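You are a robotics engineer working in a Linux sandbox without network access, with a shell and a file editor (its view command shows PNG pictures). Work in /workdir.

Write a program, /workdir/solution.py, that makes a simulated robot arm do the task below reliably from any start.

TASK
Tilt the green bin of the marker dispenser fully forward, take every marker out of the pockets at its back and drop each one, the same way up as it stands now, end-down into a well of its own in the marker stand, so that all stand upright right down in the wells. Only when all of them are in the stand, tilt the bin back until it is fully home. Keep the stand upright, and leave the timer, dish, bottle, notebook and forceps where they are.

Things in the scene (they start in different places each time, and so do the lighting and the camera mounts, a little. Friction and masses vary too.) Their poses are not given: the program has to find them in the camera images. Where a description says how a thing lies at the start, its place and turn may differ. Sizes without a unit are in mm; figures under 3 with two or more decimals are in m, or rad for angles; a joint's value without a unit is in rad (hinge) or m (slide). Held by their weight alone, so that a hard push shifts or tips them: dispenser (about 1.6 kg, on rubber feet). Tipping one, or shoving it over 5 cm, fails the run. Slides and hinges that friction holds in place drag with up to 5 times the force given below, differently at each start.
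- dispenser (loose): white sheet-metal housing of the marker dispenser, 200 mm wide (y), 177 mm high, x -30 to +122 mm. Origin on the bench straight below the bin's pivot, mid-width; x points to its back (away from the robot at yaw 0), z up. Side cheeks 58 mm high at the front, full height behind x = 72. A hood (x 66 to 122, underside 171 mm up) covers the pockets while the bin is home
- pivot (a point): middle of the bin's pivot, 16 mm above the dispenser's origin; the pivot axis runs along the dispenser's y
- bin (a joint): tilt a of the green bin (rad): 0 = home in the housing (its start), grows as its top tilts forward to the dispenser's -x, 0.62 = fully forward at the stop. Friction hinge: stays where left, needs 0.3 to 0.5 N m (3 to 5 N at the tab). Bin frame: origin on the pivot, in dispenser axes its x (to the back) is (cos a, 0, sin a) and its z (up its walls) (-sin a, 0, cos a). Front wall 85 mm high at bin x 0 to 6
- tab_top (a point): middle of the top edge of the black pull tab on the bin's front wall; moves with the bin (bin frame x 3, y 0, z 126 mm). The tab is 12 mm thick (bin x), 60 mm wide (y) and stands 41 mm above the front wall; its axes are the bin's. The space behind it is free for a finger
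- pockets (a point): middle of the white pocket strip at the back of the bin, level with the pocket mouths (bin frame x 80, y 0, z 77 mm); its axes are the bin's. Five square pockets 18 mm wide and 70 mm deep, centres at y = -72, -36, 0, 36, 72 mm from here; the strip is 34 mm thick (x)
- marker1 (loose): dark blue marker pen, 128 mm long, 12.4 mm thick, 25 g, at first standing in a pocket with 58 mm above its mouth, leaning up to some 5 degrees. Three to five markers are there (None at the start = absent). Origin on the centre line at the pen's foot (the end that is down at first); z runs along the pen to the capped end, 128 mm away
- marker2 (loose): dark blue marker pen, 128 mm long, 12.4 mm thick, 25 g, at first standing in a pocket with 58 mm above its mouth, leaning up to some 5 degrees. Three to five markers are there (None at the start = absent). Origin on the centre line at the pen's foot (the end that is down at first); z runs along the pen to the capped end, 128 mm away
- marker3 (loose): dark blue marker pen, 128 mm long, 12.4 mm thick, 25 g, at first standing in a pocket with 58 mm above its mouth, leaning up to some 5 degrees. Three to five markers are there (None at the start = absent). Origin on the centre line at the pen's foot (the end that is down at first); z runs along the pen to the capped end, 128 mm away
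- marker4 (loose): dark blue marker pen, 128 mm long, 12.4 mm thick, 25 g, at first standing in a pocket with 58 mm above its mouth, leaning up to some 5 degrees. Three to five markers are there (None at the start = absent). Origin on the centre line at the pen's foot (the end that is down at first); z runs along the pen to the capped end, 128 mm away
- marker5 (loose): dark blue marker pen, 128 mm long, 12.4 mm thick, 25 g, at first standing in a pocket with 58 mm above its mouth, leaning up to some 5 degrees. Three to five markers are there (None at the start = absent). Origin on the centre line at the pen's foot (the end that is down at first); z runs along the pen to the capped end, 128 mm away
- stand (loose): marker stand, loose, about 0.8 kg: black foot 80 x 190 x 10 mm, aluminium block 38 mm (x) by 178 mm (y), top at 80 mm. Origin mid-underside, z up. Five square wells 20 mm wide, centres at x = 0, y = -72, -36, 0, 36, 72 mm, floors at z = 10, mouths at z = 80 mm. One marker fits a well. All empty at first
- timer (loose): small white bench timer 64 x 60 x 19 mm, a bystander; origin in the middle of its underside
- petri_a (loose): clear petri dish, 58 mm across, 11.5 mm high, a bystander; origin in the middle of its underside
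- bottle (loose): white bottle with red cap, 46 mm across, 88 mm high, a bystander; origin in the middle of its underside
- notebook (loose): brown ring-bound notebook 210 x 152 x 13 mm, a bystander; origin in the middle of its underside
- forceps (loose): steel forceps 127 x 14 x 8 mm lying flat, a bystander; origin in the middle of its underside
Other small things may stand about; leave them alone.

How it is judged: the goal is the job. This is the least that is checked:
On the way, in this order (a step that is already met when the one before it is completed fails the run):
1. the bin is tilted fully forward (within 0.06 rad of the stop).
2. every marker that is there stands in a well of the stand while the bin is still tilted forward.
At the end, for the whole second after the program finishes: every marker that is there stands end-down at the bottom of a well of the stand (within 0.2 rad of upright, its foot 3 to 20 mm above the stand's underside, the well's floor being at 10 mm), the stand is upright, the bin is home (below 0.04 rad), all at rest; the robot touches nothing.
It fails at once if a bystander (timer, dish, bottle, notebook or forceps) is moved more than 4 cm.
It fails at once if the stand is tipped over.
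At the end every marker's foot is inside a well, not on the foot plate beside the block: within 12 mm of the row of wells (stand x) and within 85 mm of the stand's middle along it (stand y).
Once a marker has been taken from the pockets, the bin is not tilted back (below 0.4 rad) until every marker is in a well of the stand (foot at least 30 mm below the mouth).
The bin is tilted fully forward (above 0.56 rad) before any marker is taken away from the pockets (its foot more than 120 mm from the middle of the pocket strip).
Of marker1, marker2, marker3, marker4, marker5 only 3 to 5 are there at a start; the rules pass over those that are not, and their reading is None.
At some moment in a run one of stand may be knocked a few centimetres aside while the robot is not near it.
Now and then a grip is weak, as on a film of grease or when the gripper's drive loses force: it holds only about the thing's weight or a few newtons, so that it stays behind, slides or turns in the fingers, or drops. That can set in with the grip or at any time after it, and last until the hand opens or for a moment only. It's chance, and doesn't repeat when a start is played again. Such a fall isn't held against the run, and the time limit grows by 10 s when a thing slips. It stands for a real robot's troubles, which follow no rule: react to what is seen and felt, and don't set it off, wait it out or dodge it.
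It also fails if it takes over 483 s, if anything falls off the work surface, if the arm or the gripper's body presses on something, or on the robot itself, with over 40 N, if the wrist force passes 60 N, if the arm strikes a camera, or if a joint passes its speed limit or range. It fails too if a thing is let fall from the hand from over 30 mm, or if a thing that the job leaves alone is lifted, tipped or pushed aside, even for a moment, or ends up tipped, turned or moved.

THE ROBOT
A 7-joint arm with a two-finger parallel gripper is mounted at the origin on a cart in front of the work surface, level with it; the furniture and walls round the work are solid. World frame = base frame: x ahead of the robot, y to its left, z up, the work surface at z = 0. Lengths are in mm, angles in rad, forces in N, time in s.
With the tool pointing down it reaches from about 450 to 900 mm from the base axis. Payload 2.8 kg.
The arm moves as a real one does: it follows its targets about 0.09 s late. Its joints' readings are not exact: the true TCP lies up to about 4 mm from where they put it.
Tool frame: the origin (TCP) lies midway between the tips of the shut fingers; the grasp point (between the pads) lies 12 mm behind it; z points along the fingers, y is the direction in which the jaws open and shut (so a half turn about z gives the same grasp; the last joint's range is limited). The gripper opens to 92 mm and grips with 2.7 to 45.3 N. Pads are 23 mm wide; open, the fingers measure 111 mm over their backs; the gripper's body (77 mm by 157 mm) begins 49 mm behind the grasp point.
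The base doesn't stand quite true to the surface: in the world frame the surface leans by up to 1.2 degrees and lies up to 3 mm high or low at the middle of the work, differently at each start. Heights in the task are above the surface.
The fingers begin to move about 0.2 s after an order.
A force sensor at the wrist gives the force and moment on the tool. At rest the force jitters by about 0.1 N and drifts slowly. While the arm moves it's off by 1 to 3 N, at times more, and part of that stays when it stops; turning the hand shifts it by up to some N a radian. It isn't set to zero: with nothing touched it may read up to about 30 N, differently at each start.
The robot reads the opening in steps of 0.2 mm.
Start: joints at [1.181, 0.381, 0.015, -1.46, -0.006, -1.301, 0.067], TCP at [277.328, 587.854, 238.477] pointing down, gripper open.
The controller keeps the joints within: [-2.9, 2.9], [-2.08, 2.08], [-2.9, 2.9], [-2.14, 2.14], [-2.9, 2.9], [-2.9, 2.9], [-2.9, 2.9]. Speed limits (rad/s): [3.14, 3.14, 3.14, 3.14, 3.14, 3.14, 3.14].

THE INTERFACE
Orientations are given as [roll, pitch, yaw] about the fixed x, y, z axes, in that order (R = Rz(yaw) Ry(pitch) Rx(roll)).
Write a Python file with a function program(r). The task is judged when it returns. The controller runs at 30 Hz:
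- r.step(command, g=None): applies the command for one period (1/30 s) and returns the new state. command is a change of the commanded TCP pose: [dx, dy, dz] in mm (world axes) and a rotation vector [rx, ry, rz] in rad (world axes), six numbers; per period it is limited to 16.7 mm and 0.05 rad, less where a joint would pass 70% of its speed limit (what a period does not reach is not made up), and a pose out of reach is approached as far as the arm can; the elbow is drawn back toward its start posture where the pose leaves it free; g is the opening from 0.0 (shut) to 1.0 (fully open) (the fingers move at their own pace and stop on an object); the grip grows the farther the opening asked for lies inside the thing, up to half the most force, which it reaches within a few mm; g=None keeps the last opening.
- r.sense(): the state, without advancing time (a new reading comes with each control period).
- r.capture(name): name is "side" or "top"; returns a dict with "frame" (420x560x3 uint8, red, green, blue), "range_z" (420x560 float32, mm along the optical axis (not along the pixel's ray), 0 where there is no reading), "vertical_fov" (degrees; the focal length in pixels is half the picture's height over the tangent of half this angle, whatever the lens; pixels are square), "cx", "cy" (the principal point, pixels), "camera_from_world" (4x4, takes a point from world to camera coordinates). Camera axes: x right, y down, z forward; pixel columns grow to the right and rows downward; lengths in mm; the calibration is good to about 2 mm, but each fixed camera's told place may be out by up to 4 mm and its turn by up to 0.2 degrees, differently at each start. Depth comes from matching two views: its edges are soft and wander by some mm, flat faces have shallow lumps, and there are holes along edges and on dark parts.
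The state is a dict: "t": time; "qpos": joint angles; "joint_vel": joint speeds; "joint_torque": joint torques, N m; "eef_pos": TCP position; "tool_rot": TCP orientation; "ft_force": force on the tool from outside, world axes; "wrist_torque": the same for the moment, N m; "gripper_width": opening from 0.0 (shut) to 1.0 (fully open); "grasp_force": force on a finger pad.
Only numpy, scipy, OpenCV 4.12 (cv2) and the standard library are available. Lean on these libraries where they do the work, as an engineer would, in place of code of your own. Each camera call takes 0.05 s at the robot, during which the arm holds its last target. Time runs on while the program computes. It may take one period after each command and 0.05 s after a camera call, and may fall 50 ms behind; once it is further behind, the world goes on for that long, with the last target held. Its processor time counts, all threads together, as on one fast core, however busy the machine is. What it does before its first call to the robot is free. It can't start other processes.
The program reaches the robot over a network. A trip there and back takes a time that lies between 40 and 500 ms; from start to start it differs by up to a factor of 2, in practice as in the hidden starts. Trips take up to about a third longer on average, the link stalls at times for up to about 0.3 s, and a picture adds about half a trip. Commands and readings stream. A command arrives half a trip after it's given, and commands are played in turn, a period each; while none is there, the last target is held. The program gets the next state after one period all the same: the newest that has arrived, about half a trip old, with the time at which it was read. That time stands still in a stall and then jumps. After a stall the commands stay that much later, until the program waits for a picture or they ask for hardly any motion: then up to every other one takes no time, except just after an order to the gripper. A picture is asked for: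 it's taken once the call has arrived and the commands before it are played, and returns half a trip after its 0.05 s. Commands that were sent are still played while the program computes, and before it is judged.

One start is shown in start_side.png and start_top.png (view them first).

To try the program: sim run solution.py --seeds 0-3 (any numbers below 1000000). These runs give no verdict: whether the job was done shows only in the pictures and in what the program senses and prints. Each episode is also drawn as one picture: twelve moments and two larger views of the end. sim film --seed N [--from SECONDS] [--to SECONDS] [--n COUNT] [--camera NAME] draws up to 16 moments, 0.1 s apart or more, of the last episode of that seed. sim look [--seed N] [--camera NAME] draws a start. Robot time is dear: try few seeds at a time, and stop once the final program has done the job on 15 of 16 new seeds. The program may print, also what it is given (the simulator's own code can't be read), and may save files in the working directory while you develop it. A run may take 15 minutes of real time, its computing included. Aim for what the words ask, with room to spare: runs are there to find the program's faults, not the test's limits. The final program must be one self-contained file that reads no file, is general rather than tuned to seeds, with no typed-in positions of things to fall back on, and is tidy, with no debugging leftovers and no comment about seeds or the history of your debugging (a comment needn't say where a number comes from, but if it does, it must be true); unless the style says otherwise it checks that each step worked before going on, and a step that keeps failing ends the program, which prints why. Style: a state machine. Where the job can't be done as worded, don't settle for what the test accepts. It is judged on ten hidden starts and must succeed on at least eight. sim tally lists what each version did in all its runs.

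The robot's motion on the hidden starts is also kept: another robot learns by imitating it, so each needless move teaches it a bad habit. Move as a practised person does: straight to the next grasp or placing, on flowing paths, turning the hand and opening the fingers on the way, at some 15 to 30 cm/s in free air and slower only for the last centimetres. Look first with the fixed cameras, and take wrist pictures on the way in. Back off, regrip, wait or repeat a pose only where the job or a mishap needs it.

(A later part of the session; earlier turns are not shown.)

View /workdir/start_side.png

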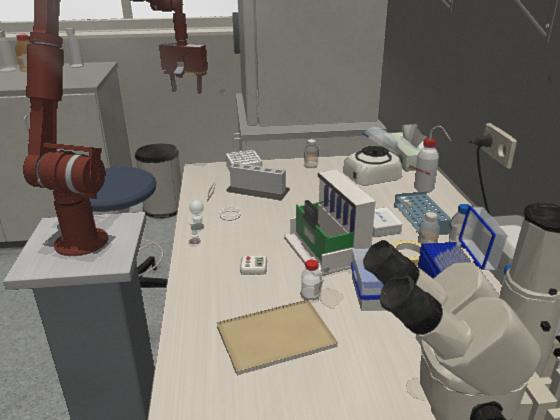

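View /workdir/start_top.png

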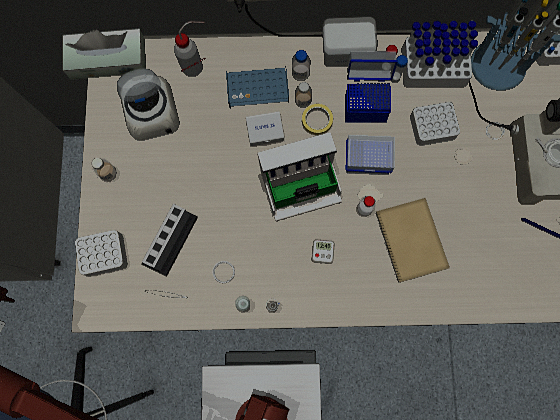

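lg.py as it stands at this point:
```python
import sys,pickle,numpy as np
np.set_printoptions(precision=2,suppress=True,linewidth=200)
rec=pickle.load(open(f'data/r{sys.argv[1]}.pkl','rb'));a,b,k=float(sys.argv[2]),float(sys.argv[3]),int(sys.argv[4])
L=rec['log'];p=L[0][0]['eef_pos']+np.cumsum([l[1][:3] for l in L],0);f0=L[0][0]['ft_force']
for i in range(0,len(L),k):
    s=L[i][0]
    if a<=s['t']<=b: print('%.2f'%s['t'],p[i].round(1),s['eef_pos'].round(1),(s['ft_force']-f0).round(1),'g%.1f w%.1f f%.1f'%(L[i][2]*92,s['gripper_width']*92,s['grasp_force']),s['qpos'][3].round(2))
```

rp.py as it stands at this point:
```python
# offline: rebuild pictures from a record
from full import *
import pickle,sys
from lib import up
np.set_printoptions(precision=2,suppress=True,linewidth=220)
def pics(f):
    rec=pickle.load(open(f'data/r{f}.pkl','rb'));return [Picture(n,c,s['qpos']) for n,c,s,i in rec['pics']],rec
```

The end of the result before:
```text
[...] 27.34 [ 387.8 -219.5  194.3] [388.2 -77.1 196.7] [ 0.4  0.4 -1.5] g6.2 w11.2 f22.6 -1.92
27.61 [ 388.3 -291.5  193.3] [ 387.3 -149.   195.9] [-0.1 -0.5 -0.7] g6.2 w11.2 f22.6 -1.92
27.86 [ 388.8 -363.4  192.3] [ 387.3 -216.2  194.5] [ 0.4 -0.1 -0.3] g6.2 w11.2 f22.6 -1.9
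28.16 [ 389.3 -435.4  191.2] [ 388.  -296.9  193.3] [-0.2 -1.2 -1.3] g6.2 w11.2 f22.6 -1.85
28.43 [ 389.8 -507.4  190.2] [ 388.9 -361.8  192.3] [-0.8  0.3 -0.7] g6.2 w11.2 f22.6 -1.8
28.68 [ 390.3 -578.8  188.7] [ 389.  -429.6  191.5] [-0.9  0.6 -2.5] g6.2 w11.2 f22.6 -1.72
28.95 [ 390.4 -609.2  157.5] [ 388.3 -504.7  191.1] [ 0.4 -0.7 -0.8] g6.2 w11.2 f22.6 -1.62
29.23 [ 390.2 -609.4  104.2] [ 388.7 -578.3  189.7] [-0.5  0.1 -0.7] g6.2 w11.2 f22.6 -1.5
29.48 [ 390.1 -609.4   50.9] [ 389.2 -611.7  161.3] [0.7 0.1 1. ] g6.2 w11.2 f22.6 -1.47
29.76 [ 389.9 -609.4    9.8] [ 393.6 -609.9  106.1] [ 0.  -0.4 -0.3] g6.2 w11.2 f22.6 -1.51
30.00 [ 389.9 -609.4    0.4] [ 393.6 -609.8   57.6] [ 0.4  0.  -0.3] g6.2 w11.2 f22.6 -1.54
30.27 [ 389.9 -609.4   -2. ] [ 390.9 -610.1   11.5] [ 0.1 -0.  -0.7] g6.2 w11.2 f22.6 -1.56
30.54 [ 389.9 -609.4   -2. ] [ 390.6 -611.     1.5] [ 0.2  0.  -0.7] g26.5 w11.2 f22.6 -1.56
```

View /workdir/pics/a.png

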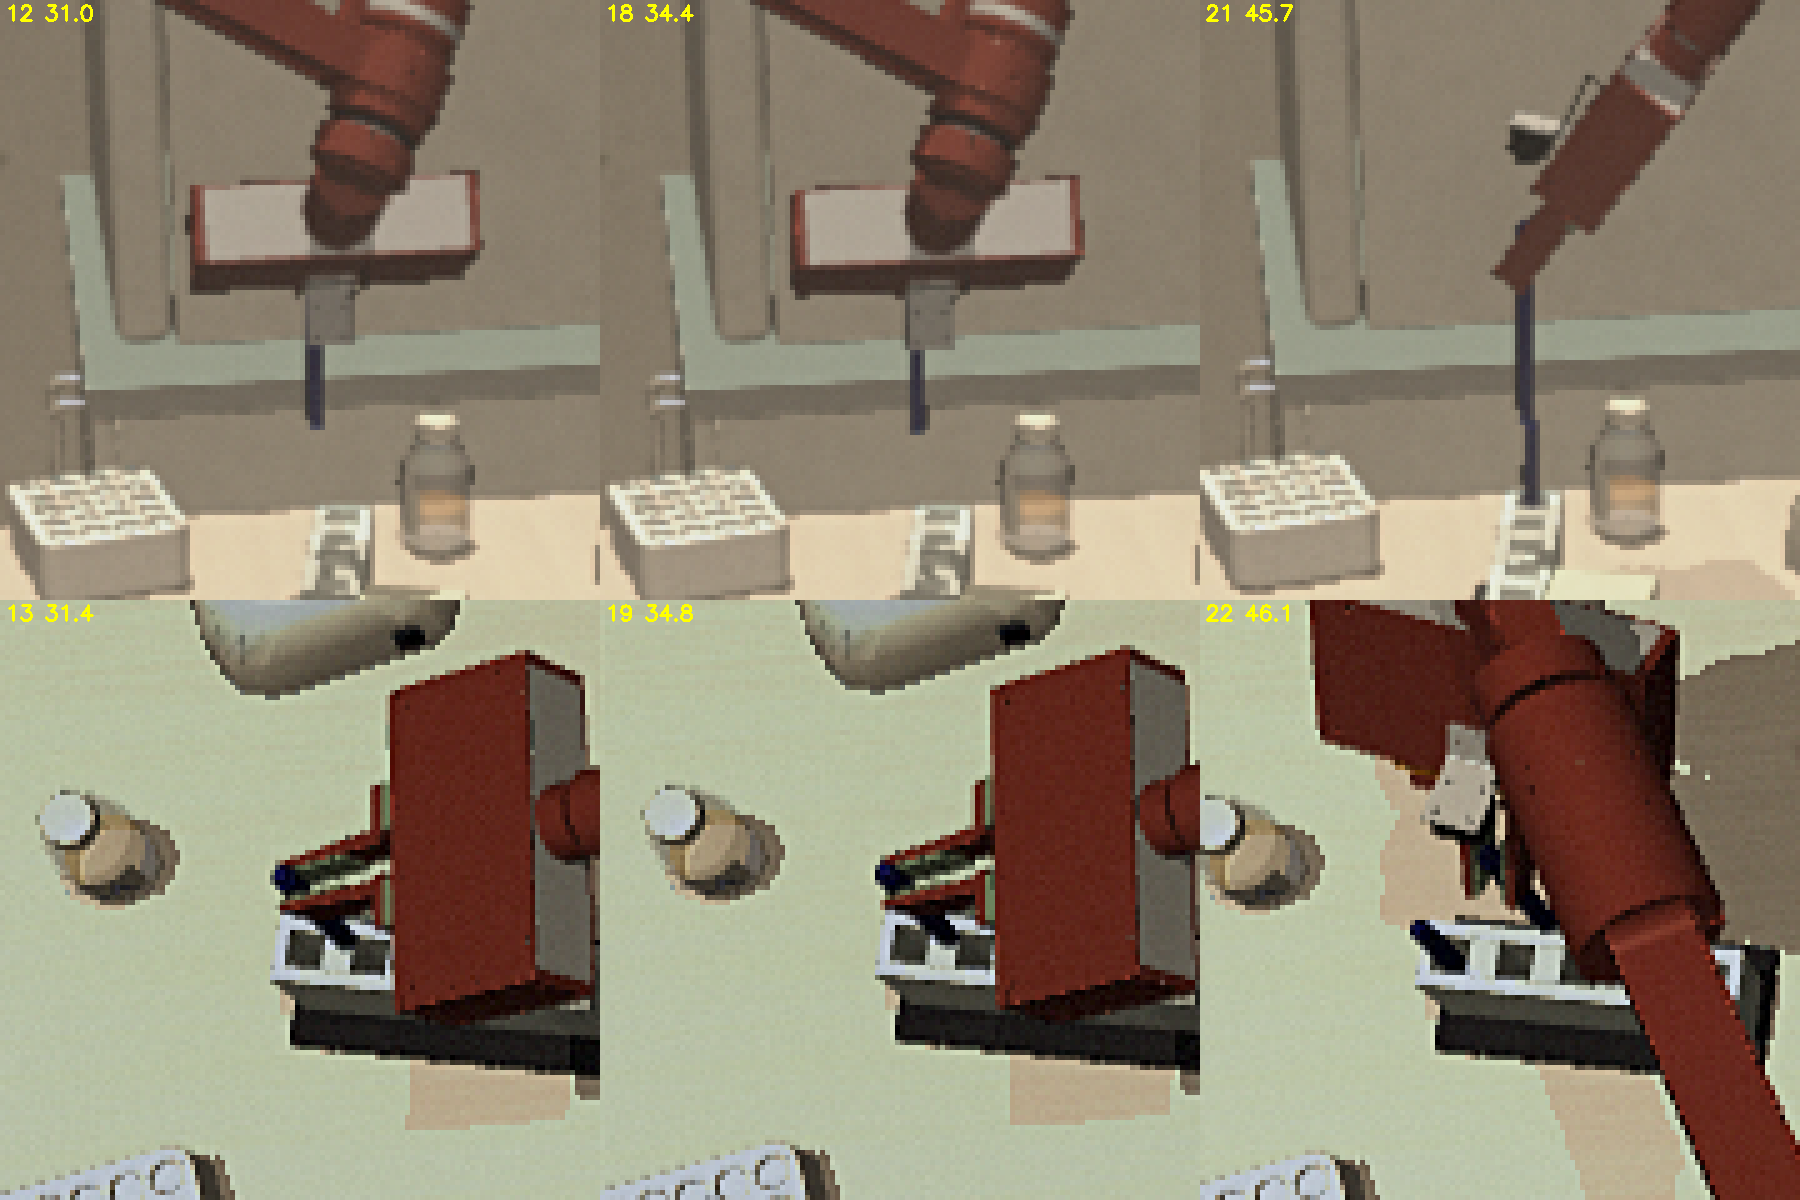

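```bash
cd /workdir; python3 lg.py 2166 69 74 4|cut -c1-120; cat > t9.py <<'E'
from rp import *
for f in [1706,1708,1839,1843,1844,1842,1875,1883,2167]:
  P,rec=pics(f);sc=Scene();sc.survey(P[1]);sc.fit(P[:2],['dispenser','stand'],5);sc.fit(P[2:4],['dispenser','hand'],5)
  k=21 if f==2167 else (10 if f==1842 else 7);p=P[k];H=sc.frame('hand',p);g=apply(H,[0,0,-12])
  px=sc.project(p,g-np.outer(np.arange(35,90,3),UP))[0];C=p.read(p.colour,px[:,None]+grid(range(-4,5),[0]),cv2.INTER_NEAREST)
  m=C[np.arange(len(C)),np.argmax(C[...,2]/(C[...,0]+10),1)]
  print(f,'marker',np.median(m,0),'scene',np.median(p.colour.reshape(-1,3),0),np.percentile(p.colour.reshape(-1,3),1,axis=0),'top',np.median(P[1].colour[150:320,100:500].reshape(-1,3),0),np.percentile(P[1].colour.reshape(-1,3),1,axis=0))
P,rec=pics(2166);sc=Scene();sc.survey(P[1]);sc.fit(P[:2],['dispenser','stand'],5);ims=[]
for k in (7,11,16):
  p=P[k];a,b=sc.find_fallen_marker(p,P[1]);u,v=np.int32(sc.project(p,(a+b)/2)[0]);ims.append(up(np.uint8(p.colour[v-25:v+25,u-25:u+25,::-1]),12))
cv2.imwrite('pics/a.png',cv2.convertScaleAbs(np.hstack(ims),alpha=1.5))
E
python3 t9.py
```

View /workdir/pics/a.png

```text
69.06 [478.4  72.9 199.3] [445.2 -72.3 198.4] [ 0.1 -0.4 -0.5] g26.5 w26.5 f0.0 -1.68
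69.19 [486.6 108.  199.8] [453.2 -38.5 199.1] [ 0.  -1.2 -0.8] g26.5 w26.5 f0.0 -1.65
69.33 [494.8 143.  200.4] [461.4  -2.7 199.4] [ 0.5 -1.5  0.1] g26.5 w26.5 f0.0 -1.63
69.49 [503.  177.8 200.9] [471.2  38.7 200. ] [ 1.5 -0.2  0. ] g26.5 w26.5 f0.0 -1.63
69.62 [509.3 205.1 196.9] [481.   74.1 201.6] [ 0.6  0.  -1.2] g26.5 w26.5 f0.0 -1.63
69.76 [511.2 213.9 183.1] [489.6 109.3 202.6] [ 0.3 -0.1 -0.4] g26.5 w26.5 f0.0 -1.64
69.89 [511.2 214.2 169.5] [497.9 144.3 203.3] [ 0.  -0.7 -1.5] g26.5 w26.5 f0.0 -1.66
70.03 [511.1 214.2 159.7] [506.  178.7 203.8] [ 0.4 -0.5 -0.7] g26.5 w26.5 f0.0 -1.69
70.15 [511.1 214.2 150.4] [511.3 203.2 199.8] [-0.4 -0.3 -0. ] g26.5 w26.5 f0.0 -1.72
70.29 [511.  214.2 142.8] [513.1 212.3 186.7] [-0.1 -0.8 -0.3] g26.5 w26.5 f0.0 -1.75
70.38 [511.  214.2 140.2] [512.8 213.5 177.6] [ 0.  -0.6 -0.1] g26.5 w26.5 f0.0 -1.76
70.54 [511.  214.2 140. ] [512.1 213.7 162.2] [-0.  -0.9 -0.4] g6.2 w26.5 f0.0 -1.78
70.68 [511.  214.2 140. ] [511.8 213.4 151.1] [-0.1 -0.9 -0.7] g6.2 w26.5 f0.0 -1.79
70.83 [511.  214.2 140. ] [511.6 213.  142.9] [ 0.1 -0.8 -0.3] g6.2 w26.5 f0.0 -1.8
71.60 [509.9 214.3 141.6] [511.5 213.  139.6] [-0.3 -0.5  0.6] g6.2 w11.8 f22.6 -1.81
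71.76 [503.4 214.3 151. ] [511.5 213.  139.6] [-0.1 -0.8 -0.1] g6.2 w11.8 f22.6 -1.81
71.89 [492.4 214.4 166.7] [511.5 212.9 139.7] [ 0.1 -0.8 -0.4] g6.2 w11.8 f22.6 -1.81
72.03 [481.  214.5 183.1] [511.5 213.  140. ] [-0.2 -0.9 -0.4] g6.2 w11.8 f22.6 -1.81
72.15 [469.9 214.6 200.1] [509.3 212.7 143.2] [ 0.5 -0.7 -1.2] g6.2 w11.8 f22.6 -1.81
72.28 [462.7 214.6 223.6] [502.7 210.7 153.7] [ 0.  -1.4 -0.4] g6.2 w11.8 f22.6 -1.81
72.43 [460.9 210.7 253.3] [492.1 211.2 170. ] [ 0.8 -1.6 -0.5] g6.2 w11.8 f22.6 -1.82
72.57 [459.1 189.6 269.9] [479.8 213.4 186.7] [-0.4 -1.1 -1.1] g6.2 w11.8 f22.6 -1.83
72.69 [456.3 155.5 274.3] [468.  213.9 202.9] [-0.1 -0.3  0.1] g6.2 w11.8 f22.6 -1.83
72.83 [453.6 120.3 277.1] [459.2 212.5 227.3] [ 0.4 -0.5 -0.9] g6.2 w11.8 f22.6 -1.81
72.96 [451.1  85.  279.6] [458.5 208.9 254.1] [ 0.3  0.  -0.2] g6.2 w11.8 f22.6 -1.78
73.08 [448.9  49.8 281.7] [456.8 189.7 269. ] [-0.6 -0.1 -0.6] g6.2 w11.8 f22.6 -1.75
73.19 [446.8  14.6 283.3] [454.7 162.1 274.2] [-0.8 -0.4 -0.9] g6.2 w11.8 f22.6 -1.73
73.35 [444.9 -20.5 284.5] [451.8 120.  277.7] [-1.  -0.7 -1. ] g6.2 w11.8 f22.6 -1.71
73.48 [443.  -55.6 285.2] [449.6  84.9 280.1] [-1.1 -1.2  0.4] g6.2 w11.8 f22.6 -1.68
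73.62 [441.6 -84.8 281. ] [447.4  48.1 282.3] [-0.3 -0.7 -0.6] g6.2 w11.8 f22.6 -1.65
73.77 [441.2 -95.6 264.7] [445.6  10.9 284. ] [ 0.7  0.1 -0.7] g6.2 w11.8 f22.6 -1.62
73.89 [441.3 -96.  252.1] [444.1 -21.9 285. ] [ 0.4 -1.3 -0.5] g6.2 w11.8 f22.6 -1.59
1706 marker [20. 22. 52.] scene [118. 114. 105.] [29. 33. 30.] top [159. 151. 135.] [2. 4. 8.]
1708 marker [23. 24. 56.] scene [148. 139. 122.] [29. 32. 30.] top [158. 145. 121.] [1. 3. 7.]
1839 marker [22. 22. 62.] scene [142. 137. 126.] [29. 32. 31.] top [173. 162. 143.] [1. 1. 3.]
1843 marker [20. 21. 48.] scene [108. 103.  96.] [27. 30. 28.] top [156. 148. 136.] [2. 4. 8.]
1844 marker [36. 34. 51.] scene [112. 106.  96.] [43. 38. 33.] top [160. 165. 148.] [0. 1. 6.]
1842 marker [15. 14. 42.] scene [119. 110.  97.] [26. 27. 24.] top [155. 160. 138.] [0. 0. 2.]
1875 marker [15. 17. 52.] scene [124. 120. 115.] [25. 28. 27.] top [141. 141. 132.] [6. 4. 8.]
1883 marker [38. 37. 54.] scene [111. 108. 100.] [47. 33. 28.] top [142. 135. 121.] [0. 0. 3.]
2167 marker [54. 49. 61.] scene [138. 127. 109.] [54. 47. 40.] top [160. 166. 139.] [0. 1. 5.]
   plug [250.  32.]
   plug [ 70. 101.]
   plug [151.  87.]
```

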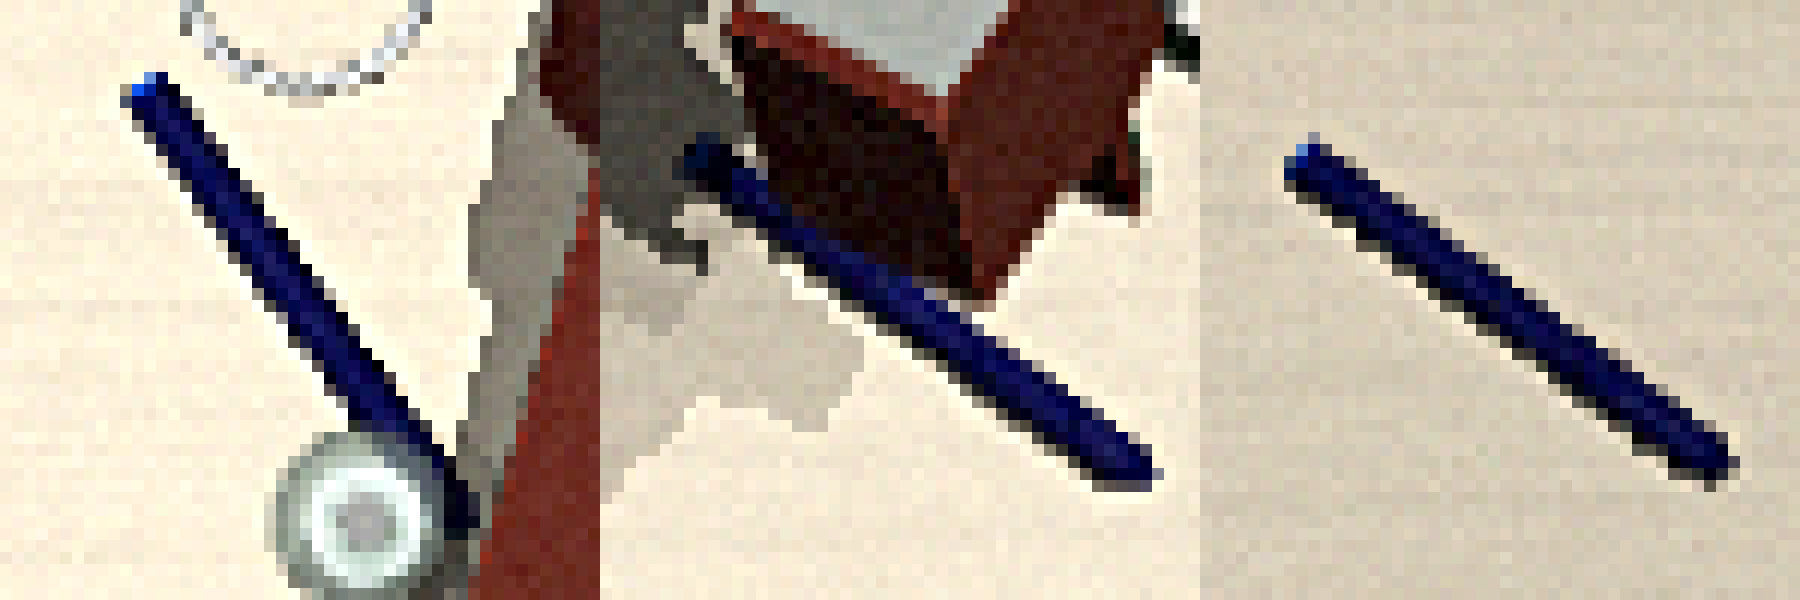

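```bash
cd /workdir; cat > t10.py <<'E'
from rp import *
P,rec=pics(2166)
for k in [1,7,9,10,11,13,14,15,16,18,19,21,22,24]:
  sc=Scene();sc.survey(P[1]);sc.fit(P[:2],['dispenser','stand'],5);sc.loosen('dispenser',[8,8,.05]);sc.reset('bin',[.61]);r=sc.fit([P[k]],['dispenser'],4);print(k,rec['pics'][k][2]['t'],sc['dispenser'].round(3),r)
E
python3 t10.py; sim film --seed 7 --from 22 --to 27 --n 12 --camera side
```

```text
1 1.0333 [516.3  217.36  -0.01] {'dispenser'}
7 18.9167 [516.3  217.31  -0.01] {'dispenser'}
9 22.4833 [516.36 217.2   -0.01] {'dispenser'}
10 24.9917 [516.36 217.24  -0.01] {'dispenser'}
11 33.15 [516.28 217.35  -0.01] {'dispenser'}
13 36.6583 [516.31 217.32  -0.01] {'dispenser'}
14 39.1833 [516.3  217.35  -0.01] {'dispenser'}
15 46.9583 [516.31 217.34  -0.01] {'dispenser'}
16 51.775 [516.28 217.36  -0.01] {'dispenser'}
18 57.6917 [516.3  217.35  -0.01] {'dispenser'}
19 60.25 [516.32 217.33  -0.01] {'dispenser'}
21 64.7917 [516.27 217.08  -0.01] {'dispenser'}
22 71.5 [520.13 215.74   0.01] {'dispenser'}
24 75.4583 [520.18 215.87   0.01] {'dispenser'}
picture: /workdir/pics/part_2_7.png
```

```bash
cd /workdir; sim film --seed 7 --from 64.5 --to 69 --n 9 --camera side; python3 lg.py 2166 65.5 69 5 | cut -c1-110; python3 -c "
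from rp import *
P,rec=pics(2166)
for s,c,g in rec['log']:
    if 67.5<s['t']<67.56: print(s['qpos'],joint_frames(s['qpos'])[:,:3,3],s['eef_pos'])
"; wc -l p*_*.py
```

```text
picture: /workdir/pics/part_3_7.png
65.62 [ 423.9 -163.7  182.8] [ 426.7 -164.5  249.1] [ 0.1 -0.5 -1.1] g6.2 w11.8 f22.6 -1.79
65.78 [ 424.  -163.6  173.5] [ 425.9 -165.1  234.4] [-0.2  0.3 -1.4] g6.2 w11.8 f22.7 -1.8
65.96 [ 424.  -163.6  170.4] [ 424.9 -165.1  206. ] [-0.6  0.3 -1.4] g6.2 w11.8 f22.7 -1.82
66.12 [ 424.  -163.5  167.4] [ 424.6 -164.8  182.4] [-0.3 -0.8 -2.1] g6.2 w11.8 f22.7 -1.82
66.29 [ 424.1 -163.5  163.8] [ 424.6 -164.9  173.6] [-0.2 -0.1 -1.1] g6.2 w11.8 f22.7 -1.82
66.45 [ 424.1 -163.3  154.1] [ 424.5 -164.9  170.8] [-0.1 -0.4 -1.4] g6.2 w11.8 f22.6 -1.82
66.59 [ 424.3 -163.1  139.4] [ 424.3 -164.8  168.2] [-0.1 -0.3 -1.1] g6.2 w11.8 f22.6 -1.82
66.79 [ 424.4 -162.9  124.4] [ 424.1 -164.8  163.8] [ 0.3  0.  -1.5] g6.2 w11.8 f22.6 -1.82
66.96 [ 424.5 -162.7  110.4] [ 424.5 -164.6  154.2] [ 0.2 -0.1 -0.5] g6.2 w11.8 f22.7 -1.82
67.12 [ 424.5 -162.6  104.4] [ 424.9 -164.3  141.1] [ 0.3 -0.6 -1.4] g6.2 w11.8 f22.6 -1.82
67.28 [ 424.5 -162.6  104.2] [ 424.  -166.7  126.8] [-0.4 -0.9 -1. ] g26.5 w11.8 f22.6 -1.82
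67.42 [ 424.5 -162.6  104.2] [ 423.8 -166.3  114.7] [-0.6 -0.1 -1.2] g26.5 w11.8 f22.6 -1.82
67.60 [ 424.5 -162.6  104.5] [ 424.7 -163.5  104.5] [-0.1 -0.6 -1.8] g26.5 w11.8 f22.7 -1.82
67.79 [ 424.4 -162.6  116.7] [ 425.4 -162.6  104.1] [ 0.1 -0.4 -1. ] g26.5 w11.8 f22.6 -1.82
67.96 [ 424.  -162.4  147.5] [ 425.5 -162.7  104.3] [ 0.2 -0.3 -1. ] g26.5 w23.8 f0.0 -1.82
68.12 [ 424.1 -160.2  179.3] [ 425.3 -163.   104.6] [ 0.2 -0.2 -1.1] g26.5 w26.5 f0.0 -1.82
68.28 [ 429.5 -136.3  194.9] [ 424.2 -163.7  111.8] [ 0.8  0.1 -1.8] g26.5 w26.5 f0.0 -1.82
68.45 [439.5 -93.6 196.4] [ 424.2 -165.1  143.5] [-1.2 -0.1 -1.5] g26.5 w26.5 f0.0 -1.82
68.60 [449.8 -49.8 197.2] [ 425.1 -161.5  173.3] [-0.4  0.1 -1.1] g26.5 w26.5 f0.0 -1.81
68.79 [460.   -5.9 197.9] [ 429.1 -141.3  195. ] [-0.9 -0.2  0.3] g26.5 w26.5 f0.0 -1.77
68.96 [470.2  37.9 198.7] [ 439.  -100.1  197.6] [-0.3  0.1  0.1] g26.5 w26.5 f0.0 -1.71
[ 0.29  0.74 -0.19 -1.82 -0.64 -1.64 -0.48] [[  0.     0.     0.  ]
 [  0.     0.   210.5 ]
 [-19.06  64.33 210.5 ]
 [295.21 157.47 571.62]
 [304.94  90.83 580.33]
 [578.64  78.65 181.58]
 [602.6   51.68 198.85]] [ 423.87 -165.25  108.06]
[ 0.29  0.74 -0.19 -1.82 -0.64 -1.64 -0.48] [[  0.     0.     0.  ]
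 [  0.     0.   210.5 ]
 [-19.14  64.31 210.5 ]
 [296.   158.08 570.7 ]
 [305.84  91.47 579.44]
 [578.52  79.31 180.  ]
 [602.54  52.35 197.21]] [ 423.99 -164.7   106.4 ]
  118 p1_geo.py
  491 p2_vis.py
   63 p3_arm.py
  509 p4_job.py
   54 p4_naive.py
 1235 total
```

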